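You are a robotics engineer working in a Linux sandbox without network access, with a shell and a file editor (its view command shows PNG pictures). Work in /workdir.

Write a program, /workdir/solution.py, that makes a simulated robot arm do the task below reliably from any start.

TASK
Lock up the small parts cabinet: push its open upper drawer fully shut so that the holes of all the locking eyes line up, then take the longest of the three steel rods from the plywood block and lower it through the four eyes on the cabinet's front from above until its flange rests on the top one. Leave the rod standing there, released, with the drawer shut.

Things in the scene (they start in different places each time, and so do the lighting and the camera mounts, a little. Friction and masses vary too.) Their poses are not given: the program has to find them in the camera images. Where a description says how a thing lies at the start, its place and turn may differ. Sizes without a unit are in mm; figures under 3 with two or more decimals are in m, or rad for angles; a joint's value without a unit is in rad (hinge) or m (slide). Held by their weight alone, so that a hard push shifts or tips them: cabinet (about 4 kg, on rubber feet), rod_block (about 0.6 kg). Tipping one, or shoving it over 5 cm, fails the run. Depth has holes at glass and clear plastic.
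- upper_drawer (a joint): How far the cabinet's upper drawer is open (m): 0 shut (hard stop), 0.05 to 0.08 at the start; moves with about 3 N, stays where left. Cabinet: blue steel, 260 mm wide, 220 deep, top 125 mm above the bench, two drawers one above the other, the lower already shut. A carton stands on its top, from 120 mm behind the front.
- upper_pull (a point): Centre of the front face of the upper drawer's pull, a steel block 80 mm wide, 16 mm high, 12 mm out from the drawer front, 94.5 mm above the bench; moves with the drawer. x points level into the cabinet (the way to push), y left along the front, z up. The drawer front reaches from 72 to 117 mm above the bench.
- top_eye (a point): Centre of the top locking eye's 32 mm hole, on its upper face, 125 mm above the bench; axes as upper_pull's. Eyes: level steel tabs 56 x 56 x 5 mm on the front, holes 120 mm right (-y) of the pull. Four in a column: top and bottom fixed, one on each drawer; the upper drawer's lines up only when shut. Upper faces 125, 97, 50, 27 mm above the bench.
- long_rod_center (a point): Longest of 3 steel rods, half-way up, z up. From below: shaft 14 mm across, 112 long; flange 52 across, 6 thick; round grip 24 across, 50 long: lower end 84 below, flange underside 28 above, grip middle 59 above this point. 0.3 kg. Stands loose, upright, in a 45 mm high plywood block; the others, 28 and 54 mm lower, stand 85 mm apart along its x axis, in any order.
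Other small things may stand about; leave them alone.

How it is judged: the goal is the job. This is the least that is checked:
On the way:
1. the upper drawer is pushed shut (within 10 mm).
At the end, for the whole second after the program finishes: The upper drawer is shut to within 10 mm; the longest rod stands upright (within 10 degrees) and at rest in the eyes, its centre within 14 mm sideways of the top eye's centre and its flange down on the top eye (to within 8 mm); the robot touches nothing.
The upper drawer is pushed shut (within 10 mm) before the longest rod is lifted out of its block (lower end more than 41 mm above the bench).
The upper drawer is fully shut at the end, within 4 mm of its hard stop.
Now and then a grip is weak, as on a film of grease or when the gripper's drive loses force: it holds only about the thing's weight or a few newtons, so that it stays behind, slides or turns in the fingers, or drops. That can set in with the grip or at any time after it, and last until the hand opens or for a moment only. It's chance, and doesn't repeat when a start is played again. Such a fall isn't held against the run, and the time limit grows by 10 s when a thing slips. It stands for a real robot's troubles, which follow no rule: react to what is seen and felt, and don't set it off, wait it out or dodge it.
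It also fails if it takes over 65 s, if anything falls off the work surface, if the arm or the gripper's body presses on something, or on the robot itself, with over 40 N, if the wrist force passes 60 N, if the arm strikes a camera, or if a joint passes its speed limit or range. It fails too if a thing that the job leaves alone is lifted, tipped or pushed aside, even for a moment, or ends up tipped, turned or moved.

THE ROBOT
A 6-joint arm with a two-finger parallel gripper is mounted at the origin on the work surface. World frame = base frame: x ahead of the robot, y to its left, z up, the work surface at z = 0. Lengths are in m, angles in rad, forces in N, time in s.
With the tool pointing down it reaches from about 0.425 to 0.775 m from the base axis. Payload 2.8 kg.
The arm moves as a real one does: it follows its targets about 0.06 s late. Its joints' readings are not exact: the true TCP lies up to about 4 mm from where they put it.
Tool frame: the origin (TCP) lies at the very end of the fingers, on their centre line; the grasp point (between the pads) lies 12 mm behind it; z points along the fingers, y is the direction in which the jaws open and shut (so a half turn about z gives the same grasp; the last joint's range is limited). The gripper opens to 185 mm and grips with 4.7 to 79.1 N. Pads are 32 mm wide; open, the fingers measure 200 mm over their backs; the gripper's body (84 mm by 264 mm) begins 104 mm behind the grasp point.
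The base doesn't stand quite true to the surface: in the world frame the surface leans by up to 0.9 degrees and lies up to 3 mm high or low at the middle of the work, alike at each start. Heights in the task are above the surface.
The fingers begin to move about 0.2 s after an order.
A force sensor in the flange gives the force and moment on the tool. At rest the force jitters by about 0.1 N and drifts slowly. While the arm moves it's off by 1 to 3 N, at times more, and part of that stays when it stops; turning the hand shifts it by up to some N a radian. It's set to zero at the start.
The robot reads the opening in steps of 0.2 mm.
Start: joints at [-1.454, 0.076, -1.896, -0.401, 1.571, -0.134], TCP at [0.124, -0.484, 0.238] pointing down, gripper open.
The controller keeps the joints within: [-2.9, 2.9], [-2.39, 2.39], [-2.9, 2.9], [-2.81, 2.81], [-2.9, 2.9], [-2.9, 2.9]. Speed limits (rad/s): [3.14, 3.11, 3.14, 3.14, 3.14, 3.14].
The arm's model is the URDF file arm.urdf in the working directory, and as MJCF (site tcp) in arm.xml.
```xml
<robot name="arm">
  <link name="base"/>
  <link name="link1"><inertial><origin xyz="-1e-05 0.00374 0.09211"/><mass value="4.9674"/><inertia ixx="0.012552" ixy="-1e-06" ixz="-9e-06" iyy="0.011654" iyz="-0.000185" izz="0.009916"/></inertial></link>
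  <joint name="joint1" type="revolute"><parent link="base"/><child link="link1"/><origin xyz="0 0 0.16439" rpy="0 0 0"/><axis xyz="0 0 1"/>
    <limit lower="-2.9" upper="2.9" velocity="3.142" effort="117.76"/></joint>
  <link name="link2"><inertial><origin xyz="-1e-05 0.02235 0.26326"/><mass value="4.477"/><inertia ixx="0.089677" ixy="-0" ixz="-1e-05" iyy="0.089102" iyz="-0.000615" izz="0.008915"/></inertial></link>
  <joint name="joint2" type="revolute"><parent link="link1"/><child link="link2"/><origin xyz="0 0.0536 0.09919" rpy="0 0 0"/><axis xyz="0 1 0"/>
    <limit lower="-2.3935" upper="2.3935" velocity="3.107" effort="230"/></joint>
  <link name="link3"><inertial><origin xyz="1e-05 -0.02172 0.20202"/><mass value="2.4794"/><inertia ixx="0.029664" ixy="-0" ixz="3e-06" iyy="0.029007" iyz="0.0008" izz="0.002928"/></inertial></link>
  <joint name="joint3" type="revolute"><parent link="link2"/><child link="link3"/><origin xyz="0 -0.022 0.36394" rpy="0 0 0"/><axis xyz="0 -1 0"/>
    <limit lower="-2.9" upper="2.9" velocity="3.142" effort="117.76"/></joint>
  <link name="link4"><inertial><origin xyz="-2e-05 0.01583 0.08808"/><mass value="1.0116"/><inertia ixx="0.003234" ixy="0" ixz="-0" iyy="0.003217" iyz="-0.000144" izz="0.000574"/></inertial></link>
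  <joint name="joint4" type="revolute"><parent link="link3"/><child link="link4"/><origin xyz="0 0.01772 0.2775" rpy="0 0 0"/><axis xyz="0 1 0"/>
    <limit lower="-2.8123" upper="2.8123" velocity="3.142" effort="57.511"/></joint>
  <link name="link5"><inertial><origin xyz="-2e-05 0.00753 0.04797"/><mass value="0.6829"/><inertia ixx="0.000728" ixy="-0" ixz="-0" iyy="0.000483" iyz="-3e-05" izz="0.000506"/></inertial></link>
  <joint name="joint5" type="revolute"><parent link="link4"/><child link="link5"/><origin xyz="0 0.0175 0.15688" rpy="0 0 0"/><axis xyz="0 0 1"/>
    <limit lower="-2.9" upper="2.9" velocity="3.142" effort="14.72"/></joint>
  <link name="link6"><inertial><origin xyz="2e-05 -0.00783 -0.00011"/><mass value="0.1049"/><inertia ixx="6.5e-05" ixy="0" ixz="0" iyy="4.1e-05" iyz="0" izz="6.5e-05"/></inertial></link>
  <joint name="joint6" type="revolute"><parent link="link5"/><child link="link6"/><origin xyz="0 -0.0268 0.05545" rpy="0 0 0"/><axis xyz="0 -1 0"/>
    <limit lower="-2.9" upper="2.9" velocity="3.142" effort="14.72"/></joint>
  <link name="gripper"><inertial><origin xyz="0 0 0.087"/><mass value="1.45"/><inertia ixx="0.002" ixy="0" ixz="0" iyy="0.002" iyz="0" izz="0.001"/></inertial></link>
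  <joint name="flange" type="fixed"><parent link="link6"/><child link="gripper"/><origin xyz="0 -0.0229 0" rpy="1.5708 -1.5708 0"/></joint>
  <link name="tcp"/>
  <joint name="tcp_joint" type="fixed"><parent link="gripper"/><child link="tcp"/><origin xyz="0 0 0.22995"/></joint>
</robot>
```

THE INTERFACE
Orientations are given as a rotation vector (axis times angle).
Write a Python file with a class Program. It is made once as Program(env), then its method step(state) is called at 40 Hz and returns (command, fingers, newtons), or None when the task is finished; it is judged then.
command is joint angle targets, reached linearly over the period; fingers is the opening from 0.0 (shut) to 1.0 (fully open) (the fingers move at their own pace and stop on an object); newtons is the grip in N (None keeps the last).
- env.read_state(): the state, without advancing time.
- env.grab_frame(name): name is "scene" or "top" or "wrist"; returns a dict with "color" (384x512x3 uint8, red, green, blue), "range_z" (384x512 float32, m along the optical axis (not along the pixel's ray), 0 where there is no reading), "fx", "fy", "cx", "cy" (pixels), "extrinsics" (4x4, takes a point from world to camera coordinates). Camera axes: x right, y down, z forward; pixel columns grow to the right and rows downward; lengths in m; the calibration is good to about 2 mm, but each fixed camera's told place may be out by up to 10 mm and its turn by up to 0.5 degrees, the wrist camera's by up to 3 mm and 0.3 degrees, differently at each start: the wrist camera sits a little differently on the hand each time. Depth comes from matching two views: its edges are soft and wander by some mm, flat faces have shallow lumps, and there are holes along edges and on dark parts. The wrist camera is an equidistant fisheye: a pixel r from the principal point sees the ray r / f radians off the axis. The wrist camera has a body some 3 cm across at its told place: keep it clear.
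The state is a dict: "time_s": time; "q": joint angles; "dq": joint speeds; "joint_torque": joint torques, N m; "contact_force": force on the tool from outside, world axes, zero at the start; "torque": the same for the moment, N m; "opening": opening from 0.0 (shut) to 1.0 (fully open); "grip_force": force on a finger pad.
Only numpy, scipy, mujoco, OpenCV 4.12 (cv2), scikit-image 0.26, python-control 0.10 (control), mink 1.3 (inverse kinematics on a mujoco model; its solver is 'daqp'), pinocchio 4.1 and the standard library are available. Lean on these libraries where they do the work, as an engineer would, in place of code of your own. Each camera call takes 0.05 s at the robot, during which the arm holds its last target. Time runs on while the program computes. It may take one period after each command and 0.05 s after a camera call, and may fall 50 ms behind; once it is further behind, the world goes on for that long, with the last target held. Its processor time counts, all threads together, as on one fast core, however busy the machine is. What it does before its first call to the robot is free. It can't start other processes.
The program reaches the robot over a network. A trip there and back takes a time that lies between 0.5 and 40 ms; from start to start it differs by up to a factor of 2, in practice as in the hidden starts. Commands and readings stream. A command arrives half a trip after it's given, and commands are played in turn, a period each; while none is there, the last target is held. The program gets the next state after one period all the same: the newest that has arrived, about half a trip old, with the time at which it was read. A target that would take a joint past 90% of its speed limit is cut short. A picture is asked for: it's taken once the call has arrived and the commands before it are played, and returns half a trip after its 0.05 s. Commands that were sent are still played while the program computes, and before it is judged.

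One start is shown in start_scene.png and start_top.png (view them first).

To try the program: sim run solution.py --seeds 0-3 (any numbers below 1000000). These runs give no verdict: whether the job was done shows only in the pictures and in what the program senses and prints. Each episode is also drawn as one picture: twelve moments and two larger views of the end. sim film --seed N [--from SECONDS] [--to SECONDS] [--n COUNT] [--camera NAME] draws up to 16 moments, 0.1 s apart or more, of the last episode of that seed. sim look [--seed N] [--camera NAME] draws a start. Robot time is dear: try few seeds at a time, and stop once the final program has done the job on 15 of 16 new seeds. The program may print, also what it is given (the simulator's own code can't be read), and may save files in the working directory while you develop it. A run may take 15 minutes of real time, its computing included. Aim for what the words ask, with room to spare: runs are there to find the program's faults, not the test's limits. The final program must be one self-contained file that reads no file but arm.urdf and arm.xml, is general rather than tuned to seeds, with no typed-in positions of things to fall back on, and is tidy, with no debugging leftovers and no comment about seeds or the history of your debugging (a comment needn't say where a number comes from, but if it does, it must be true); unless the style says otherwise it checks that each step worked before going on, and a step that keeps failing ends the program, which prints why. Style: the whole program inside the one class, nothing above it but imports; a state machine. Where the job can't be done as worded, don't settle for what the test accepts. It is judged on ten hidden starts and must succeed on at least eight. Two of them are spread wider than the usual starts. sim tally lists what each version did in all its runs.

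View /workdir/start_scene.png

View /workdir/start_top.png

```bash
cd /workdir; ls -la; cat arm.xml; sim --help; nproc
```

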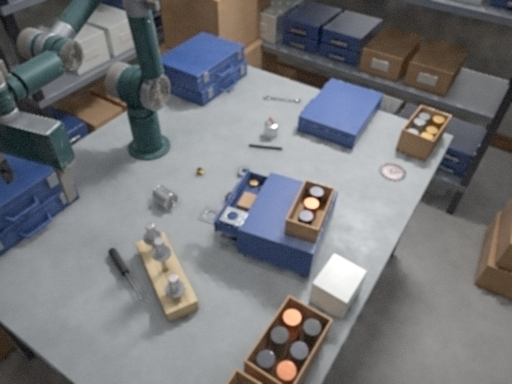

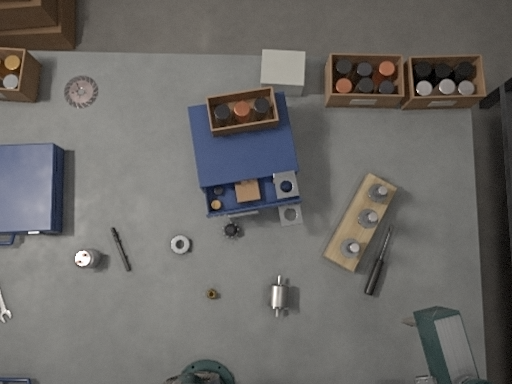

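```text
total 540
drwxr-xr-x  3 agent agent   4096 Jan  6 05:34 .
drwxr-xr-x 23 root  root    4096 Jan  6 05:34 ..
-rw-r--r--  1 agent agent   3038 Jan  1  1970 arm.urdf
-rw-r--r--  1 agent agent   2077 Jan  1  1970 arm.xml
drwxr-xr-x  2 agent agent   4096 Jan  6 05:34 pics
-rw-r--r--  1 agent agent 281675 Jan  1  1970 start_scene.png
-rw-r--r--  1 agent agent 246060 Jan  1  1970 start_top.png
<mujoco model="arm">
  <compiler angle="radian" eulerseq="XYZ"/>
  <worldbody>
    <body name="link1" pos="0 0 0.16439" euler="0 0 0">
      <joint name="joint1" axis="0 0 1" range="-2.9 2.9" armature="2.72"/>
      <inertial pos="-1e-05 0.00374 0.09211" mass="4.9674" fullinertia="0.012552 0.011654 0.009916 -1e-06 -9e-06 -0.000185"/>
      <body name="link2" pos="0 0.0536 0.09919" euler="0 0 0">
        <joint name="joint2" axis="0 1 0" range="-2.3935 2.3935" armature="7.1"/>
        <inertial pos="-1e-05 0.02235 0.26326" mass="4.477" fullinertia="0.089677 0.089102 0.008915 -0 -1e-05 -0.000615"/>
        <body name="link3" pos="0 -0.022 0.36394" euler="0 0 0">
          <joint name="joint3" axis="0 -1 0" range="-2.9 2.9" armature="2.46"/>
          <inertial pos="1e-05 -0.02172 0.20202" mass="2.4794" fullinertia="0.029664 0.029007 0.002928 -0 3e-06 0.0008"/>
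          <body name="link4" pos="0 0.01772 0.2775" euler="0 0 0">
            <joint name="joint4" axis="0 1 0" range="-2.8123 2.8123" armature="0.282"/>
            <inertial pos="-2e-05 0.01583 0.08808" mass="1.0116" fullinertia="0.003234 0.003217 0.000574 0 -0 -0.000144"/>
            <body name="link5" pos="0 0.0175 0.15688" euler="0 0 0">
              <joint name="joint5" axis="0 0 1" range="-2.9 2.9" armature="0.105"/>
              <inertial pos="-2e-05 0.00753 0.04797" mass="0.6829" fullinertia="0.000728 0.000483 0.000506 -0 -0 -3e-05"/>
              <body name="link6" pos="0 -0.0268 0.05545" euler="0 0 0">
                <joint name="joint6" axis="0 -1 0" range="-2.9 2.9" armature="0.0966"/>
                <inertial pos="2e-05 -0.00783 -0.00011" mass="0.1049" fullinertia="6.5e-05 4.1e-05 6.5e-05 0 0 0"/>
                <body name="gripper" pos="0 -0.0229 0" euler="1.5708 -1.5708 0">
                  <inertial pos="0 0 0.087" mass="1.45" diaginertia="0.002 0.002 0.001"/>
                  <site name="tcp" pos="0 0 0.22995"/>
                </body>
              </body>
            </body>
          </body>
        </body>
      </body>
    </body>
  </worldbody>
</mujoco>usage: sim [-h] {run,look,film,tally} ...

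positional arguments:
  {run,look,film,tally}

options:
  -h, --help            show this help message and exit
4
```

```bash
cd /workdir; sim run --help; sim look --help; sim film --help; sim tally; for s in 1 2 3 4 5 6; do sim look --seed $s --camera top; done; sim look --seed 1 --camera wrist; ls pics; python -V
```

```text
usage: sim run [-h] [--seeds SEEDS] [--film] program

positional arguments:
  program

options:
  -h, --help     show this help message and exit
  --seeds SEEDS
  --film
usage: sim look [-h] [--seed SEED] [--camera CAMERA]

options:
  -h, --help       show this help message and exit
  --seed SEED
  --camera CAMERA
usage: sim film [-h] [--seed SEED] [--from START] [--to STOP] [--n N]
                [--camera CAMERA]

options:
  -h, --help       show this help message and exit
  --seed SEED
  --from START
  --to STOP
  --n N
  --camera CAMERA
no runs yet
picture: /workdir/pics/look_1.png
picture: /workdir/pics/look_2.png
picture: /workdir/pics/look_3.png
picture: /workdir/pics/look_4.png
picture: /workdir/pics/look_5.png
picture: /workdir/pics/look_6.png
picture: /workdir/pics/look_7.png
look_1.png
look_2.png
look_3.png
look_4.png
look_5.png
look_6.png
look_7.png
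Python 3.13.15
```

```bash
cd /workdir; python -c "
import cv2,numpy as np
im=[cv2.imread(f'pics/look_{i}.png') for i in range(1,8)]
print([i.shape for i in im])
im=[cv2.resize(i,(512,384)) for i in im]+[np.zeros((384,512,3),np.uint8)]*2
cv2.imwrite('m.png',np.vstack([np.hstack(im[3*k:3*k+3]) for k in range(3)]))"
```

View /workdir/m.png

```text
[(384, 512, 3), (384, 512, 3), (384, 512, 3), (384, 512, 3), (384, 512, 3), (384, 512, 3), (384, 512, 3)]
```

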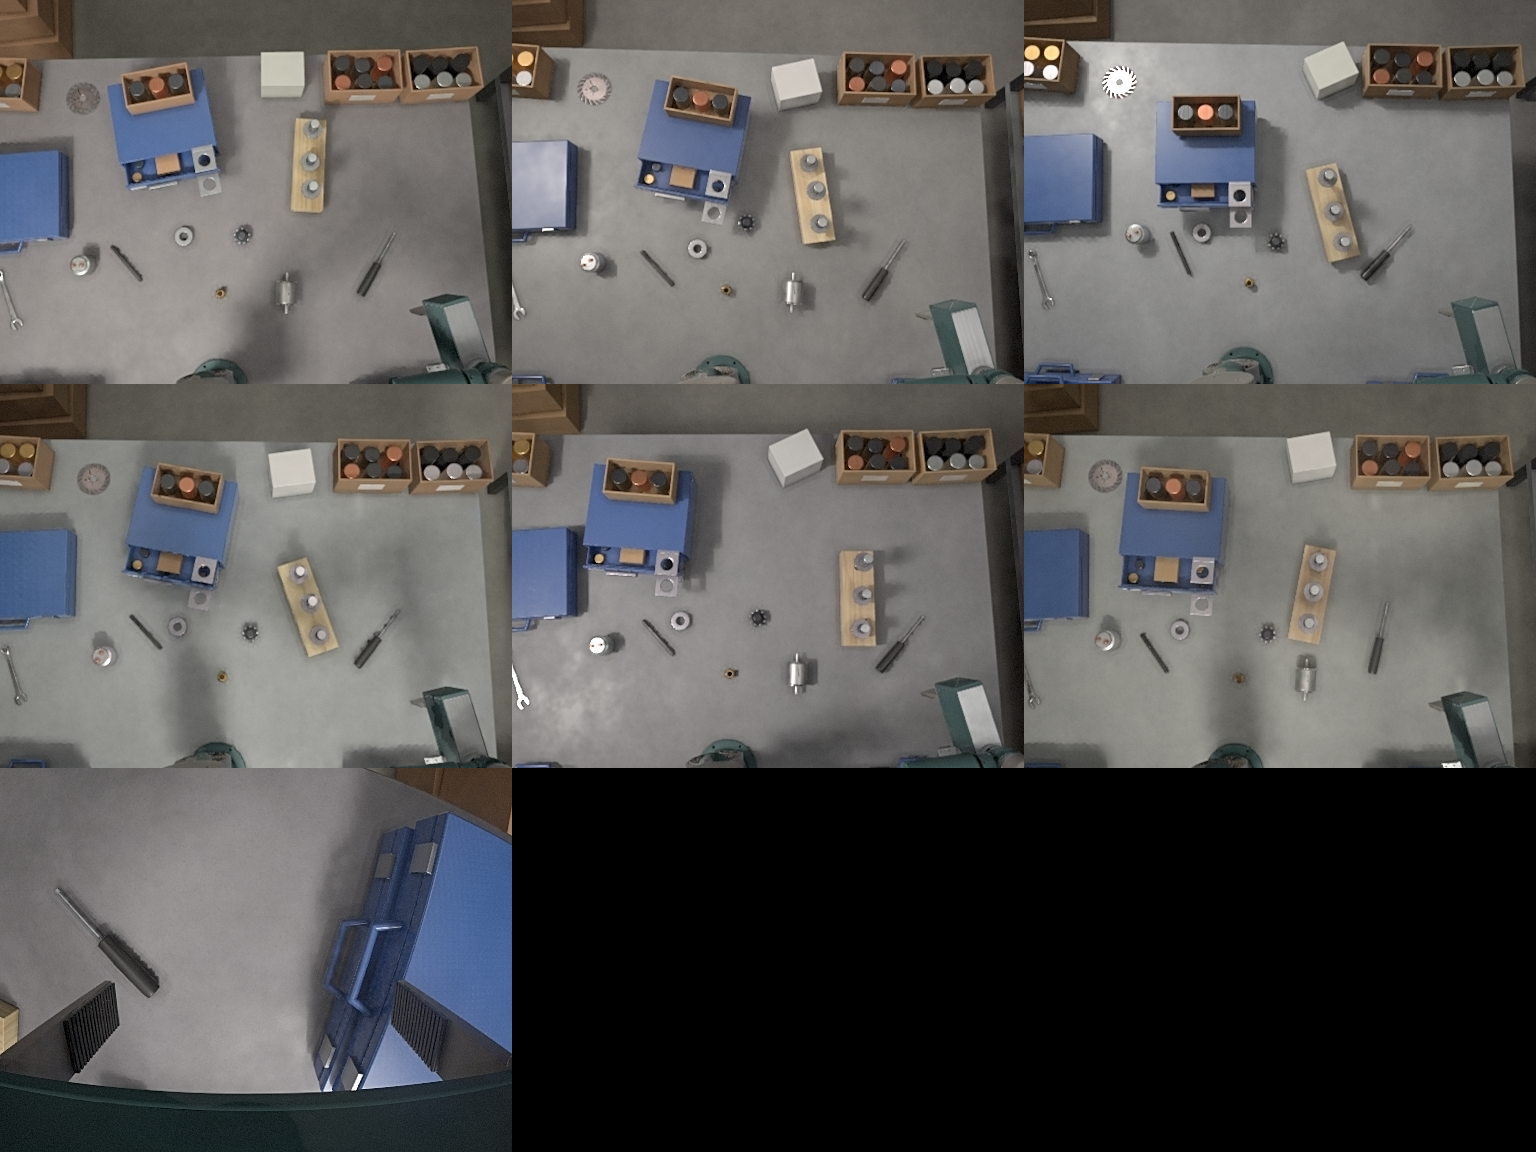

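```bash
cd /workdir; mkdir -p data; cat > probe.py <<'E'
import pickle, time, numpy as np
class Program:
    def __init__(s, env): s.env=env
    def step(s, st):
        d={n:s.env.grab_frame(n) for n in ("scene","top","wrist")}; d['st']=st
        pickle.dump(d,open(f"data/start_{time.time():.3f}.pkl","wb"))
        print(st)
        for n in ("scene","top","wrist"): print(n,{k:v for k,v in d[n].items() if k not in("color","range_z")})
        return None
E
sim run probe.py --seeds 1-4; ls data
```

```text
seed 1: ran (1.53 s)
  peaks (forces smoothed over 0.04 s; joint_speed as a share of its limit): {'wrist_N': 0.14, 'joint_speed': 0.0}
  printed:
    {'time_s': 0.0, 'q': array([-1.45399915,  0.07676622, -1.89644825, -0.40048176,  1.57080428,
           -0.13399317]), 'dq': array([-0.0001737 ,  0.00011692, -0.00019367,  0.00089004,  0.00112181,
            0.00088831]), 'joint_torque': array([  0.07862745, -20.81347186,  23.74323361,  -5.43663867,
             0.03553545,   0.03716915]), 'contact_force': array([0., 0., 0.]), 'torque': array([0.00778312, 0.00518845, 0.00293277]), 'grip_force': 0.0, 'opening': 0.999804962617835}
    scene {'fx': 421.342632437498, 'fy': 421.342632437498, 'cx': 254.10127616061226, 'cy': 195.30911487690727, 'extrinsics': array([[ 0.84214471,  0.53923907,  0.0036766 , -0.37966172],
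           [ 0.38309019, -0.59345643, -0.70784982, -0.18636806],
           [-0.37951838,  0.59752045, -0.70635339,  1.5896794 ],
           [ 0.        ,  0.        ,  0.        ,  1.        ]])}
    top {'fx': 461.4958311691414, 'fy': 461.4958311691414, 'cx': 254.81455853538645, 'cy': 189.0390538776713, 'extrinsics': array([[-0.02011582, -0.99979328,  0.00295732, -0.08593888],
           [-0.98590433,  0.0193448 , -0.16618793,  0.52432005],
           [ 0.16609637, -0.00625864, -0.98608966,  1.23014446],
           [ 0.        ,  0.        ,  0.        ,  1.        ]])}
    wrist {'fx': 350.43223906318644, 'fy': 350.43223906318644, 'cx': 253.55241500190752, 'cy': 194.06812736705194, 'extrinsics': array([[-9.68733249e-01, -2.48103190e-01, -8.36638980e-04,
             3.66108138e-03],
           [-2.41109845e-01,  9.40621554e-01,  2.38950067e-01,
             4.54481388e-01],
           [-5.84973133e-02,  2.31680597e-01, -9.71031496e-01,
             5.71878111e-01],
           [ 0.00000000e+00,  0.00000000e+00,  0.00000000e+00,
             1.00000000e+00]])}
seed 2: ran (1.55 s)
  peaks (forces smoothed over 0.04 s; joint_speed as a share of its limit): {'wrist_N': 0.14, 'joint_speed': 0.0}
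  printed:
    {'time_s': 0.0, 'q': array([-1.45398069,  0.07676669, -1.89643943, -0.40046939,  1.57078937,
           -0.13398216]), 'dq': array([-0.00028673, -0.00044897,  0.00115667,  0.00125478,  0.00068263,
           -0.00056898]), 'joint_torque': array([ 7.01150382e-02, -2.08486564e+01,  2.37219182e+01, -5.44336214e+00,
           -4.95072142e-03, -2.87538125e-02]), 'contact_force': array([0., 0., 0.]), 'torque': array([-0.00011948,  0.00113072,  0.00085267]), 'grip_force': 0.0, 'opening': 0.999804962617835}
    scene {'fx': 421.342632437498, 'fy': 421.342632437498, 'cx': 254.10127616061226, 'cy': 195.30911487690727, 'extrinsics': array([[ 0.83797433,  0.54532581, -0.02046442, -0.37459938],
           [ 0.38614771, -0.61903716, -0.68387348, -0.2046546 ],
           [-0.38560209,  0.56516613, -0.72931356,  1.59222707],
           [ 0.        ,  0.        ,  0.        ,  1.        ]])}
    top {'fx': 461.4958311691414, 'fy': 461.4958311691414, 'cx': 254.81455853538645, 'cy': 189.0390538776713, 'extrinsics': array([[ 0.01131326, -0.99935848,  0.03397993, -0.12191156],
           [-0.98643603, -0.0167192 , -0.16329244,  0.5341686 ],
           [ 0.1637558 , -0.03167166, -0.98599237,  1.23763592],
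           [ 0.        ,  0.        ,  0.        ,  1.        ]])}
    wrist {'fx': 350.43223906318644, 'fy': 350.43223906318644, 'cx': 253.55241500190752, 'cy': 194.06812736705194, 'extrinsics': array([[-9.68733272e-01, -2.48103100e-01, -8.36531350e-04,
             3.66387563e-03],
           [-2.41109718e-01,  9.40621524e-01,  2.38950315e-01,
             4.54478487e-01],
           [-5.84974547e-02,  2.31680817e-01, -9.71031435e-01,
             5.71878747e-01],
           [ 0.00000000e+00,  0.00000000e+00,  0.00000000e+00,
             1.00000000e+00]])}
seed 3: ran (1.55 s)
  peaks (forces smoothed over 0.04 s; joint_speed as a share of its limit): {'wrist_N': 0.14, 'joint_speed': 0.0}
  printed:
    {'time_s': 0.0, 'q': array([-1.45399399,  0.07676423, -1.89645313, -0.40047095,  1.57082274,
           -0.13400039]), 'dq': array([-4.35992877e-04,  4.10000020e-04,  6.79495552e-04,  1.43520204e-03,
           -4.56093144e-05, -3.56136820e-04]), 'joint_torque': array([ 3.67071668e-02, -2.09077701e+01,  2.37129258e+01, -5.39858098e+00,
            1.38849338e-02, -5.72548698e-03]), 'contact_force': array([0., 0., 0.]), 'torque': array([-0.00612722,  0.00095969,  0.00467094]), 'grip_force': 0.0, 'opening': 0.999804962617835}
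    scene {'fx': 421.342632437498, 'fy': 421.342632437498, 'cx': 254.10127616061226, 'cy': 195.30911487690727, 'extrinsics': array([[ 0.83371621,  0.55214667, -0.00716556, -0.37031747],
           [ 0.39882348, -0.61107875, -0.68375624, -0.21936043],
           [-0.38191245,  0.56720087, -0.72967531,  1.60191572],
           [ 0.        ,  0.        ,  0.        ,  1.        ]])}
    top {'fx': 461.4958311691414, 'fy': 461.4958311691414, 'cx': 254.81455853538645, 'cy': 189.0390538776713, 'extrinsics': array([[ 0.02338088, -0.99971656,  0.00448638, -0.10325476],
           [-0.99071784, -0.02377105, -0.13383979,  0.50926217],
           [ 0.1339085 , -0.00131545, -0.99099283,  1.2523305 ],
           [ 0.        ,  0.        ,  0.        ,  1.        ]])}
    wrist {'fx': 350.43223906318644, 'fy': 350.43223906318644, 'cx': 253.55241500190752, 'cy': 194.06812736705194, 'extrinsics': array([[-9.68733272e-01, -2.48103100e-01, -8.36531350e-04,
             3.66013974e-03],
           [-2.41109718e-01,  9.40621524e-01,  2.38950315e-01,
             4.54480969e-01],
           [-5.84974547e-02,  2.31680817e-01, -9.71031435e-01,
             5.71877586e-01],
           [ 0.00000000e+00,  0.00000000e+00,  0.00000000e+00,
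             1.00000000e+00]])}
seed 4: ran (1.54 s)
  peaks (forces smoothed over 0.04 s; joint_speed as a share of its limit): {'wrist_N': 0.14, 'joint_speed': 0.0}
  printed:
    {'time_s': 0.0, 'q': array([-1.45399592,  0.0767668 , -1.89644331, -0.40045996,  1.57080714,
           -0.13400133]), 'dq': array([-9.92246747e-05,  1.71770696e-04,  3.22503641e-04,  5.23193349e-04,
           -2.84888024e-04,  3.13068268e-04]), 'joint_torque': array([ 6.31539357e-02, -2.08796265e+01,  2.37127470e+01, -5.42753321e+00,
           -4.06475756e-02, -2.18439988e-02]), 'contact_force': array([0., 0., 0.]), 'torque': array([ 0.00108692, -0.0020329 ,  0.009513  ]), 'grip_force': 0.0, 'opening': 0.999804962617835}
    scene {'fx': 421.342632437498, 'fy': 421.342632437498, 'cx': 254.10127616061226, 'cy': 195.30911487690727, 'extrinsics': array([[ 0.82751819,  0.56118767, -0.0167941 , -0.35689756],
           [ 0.39182192, -0.59868084, -0.69861065, -0.16879007],
           [-0.40210599,  0.57153272, -0.71530491,  1.59852897],
           [ 0.        ,  0.        ,  0.        ,  1.        ]])}
    top {'fx': 461.4958311691414, 'fy': 461.4958311691414, 'cx': 254.81455853538645, 'cy': 189.0390538776713, 'extrinsics': array([[ 0.01050618, -0.99991988, -0.00706066, -0.09539398],
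           [-0.98543293, -0.00915484, -0.16981792,  0.5294828 ],
           [ 0.16973967,  0.00874195, -0.98545016,  1.2284954 ],
           [ 0.        ,  0.        ,  0.        ,  1.        ]])}
    wrist {'fx': 350.43223906318644, 'fy': 350.43223906318644, 'cx': 253.55241500190752, 'cy': 194.06812736705194, 'extrinsics': array([[-9.68733249e-01, -2.48103190e-01, -8.36638980e-04,
             3.66116396e-03],
           [-2.41109845e-01,  9.40621554e-01,  2.38950067e-01,
             4.54482028e-01],
           [-5.84973133e-02,  2.31680597e-01, -9.71031496e-01,
             5.71878349e-01],
           [ 0.00000000e+00,  0.00000000e+00,  0.00000000e+00,
             1.00000000e+00]])}
4 run
start_1799213733.037.pkl
start_1799213733.193.pkl
start_1799213733.307.pkl
start_1799213734.460.pkl
```

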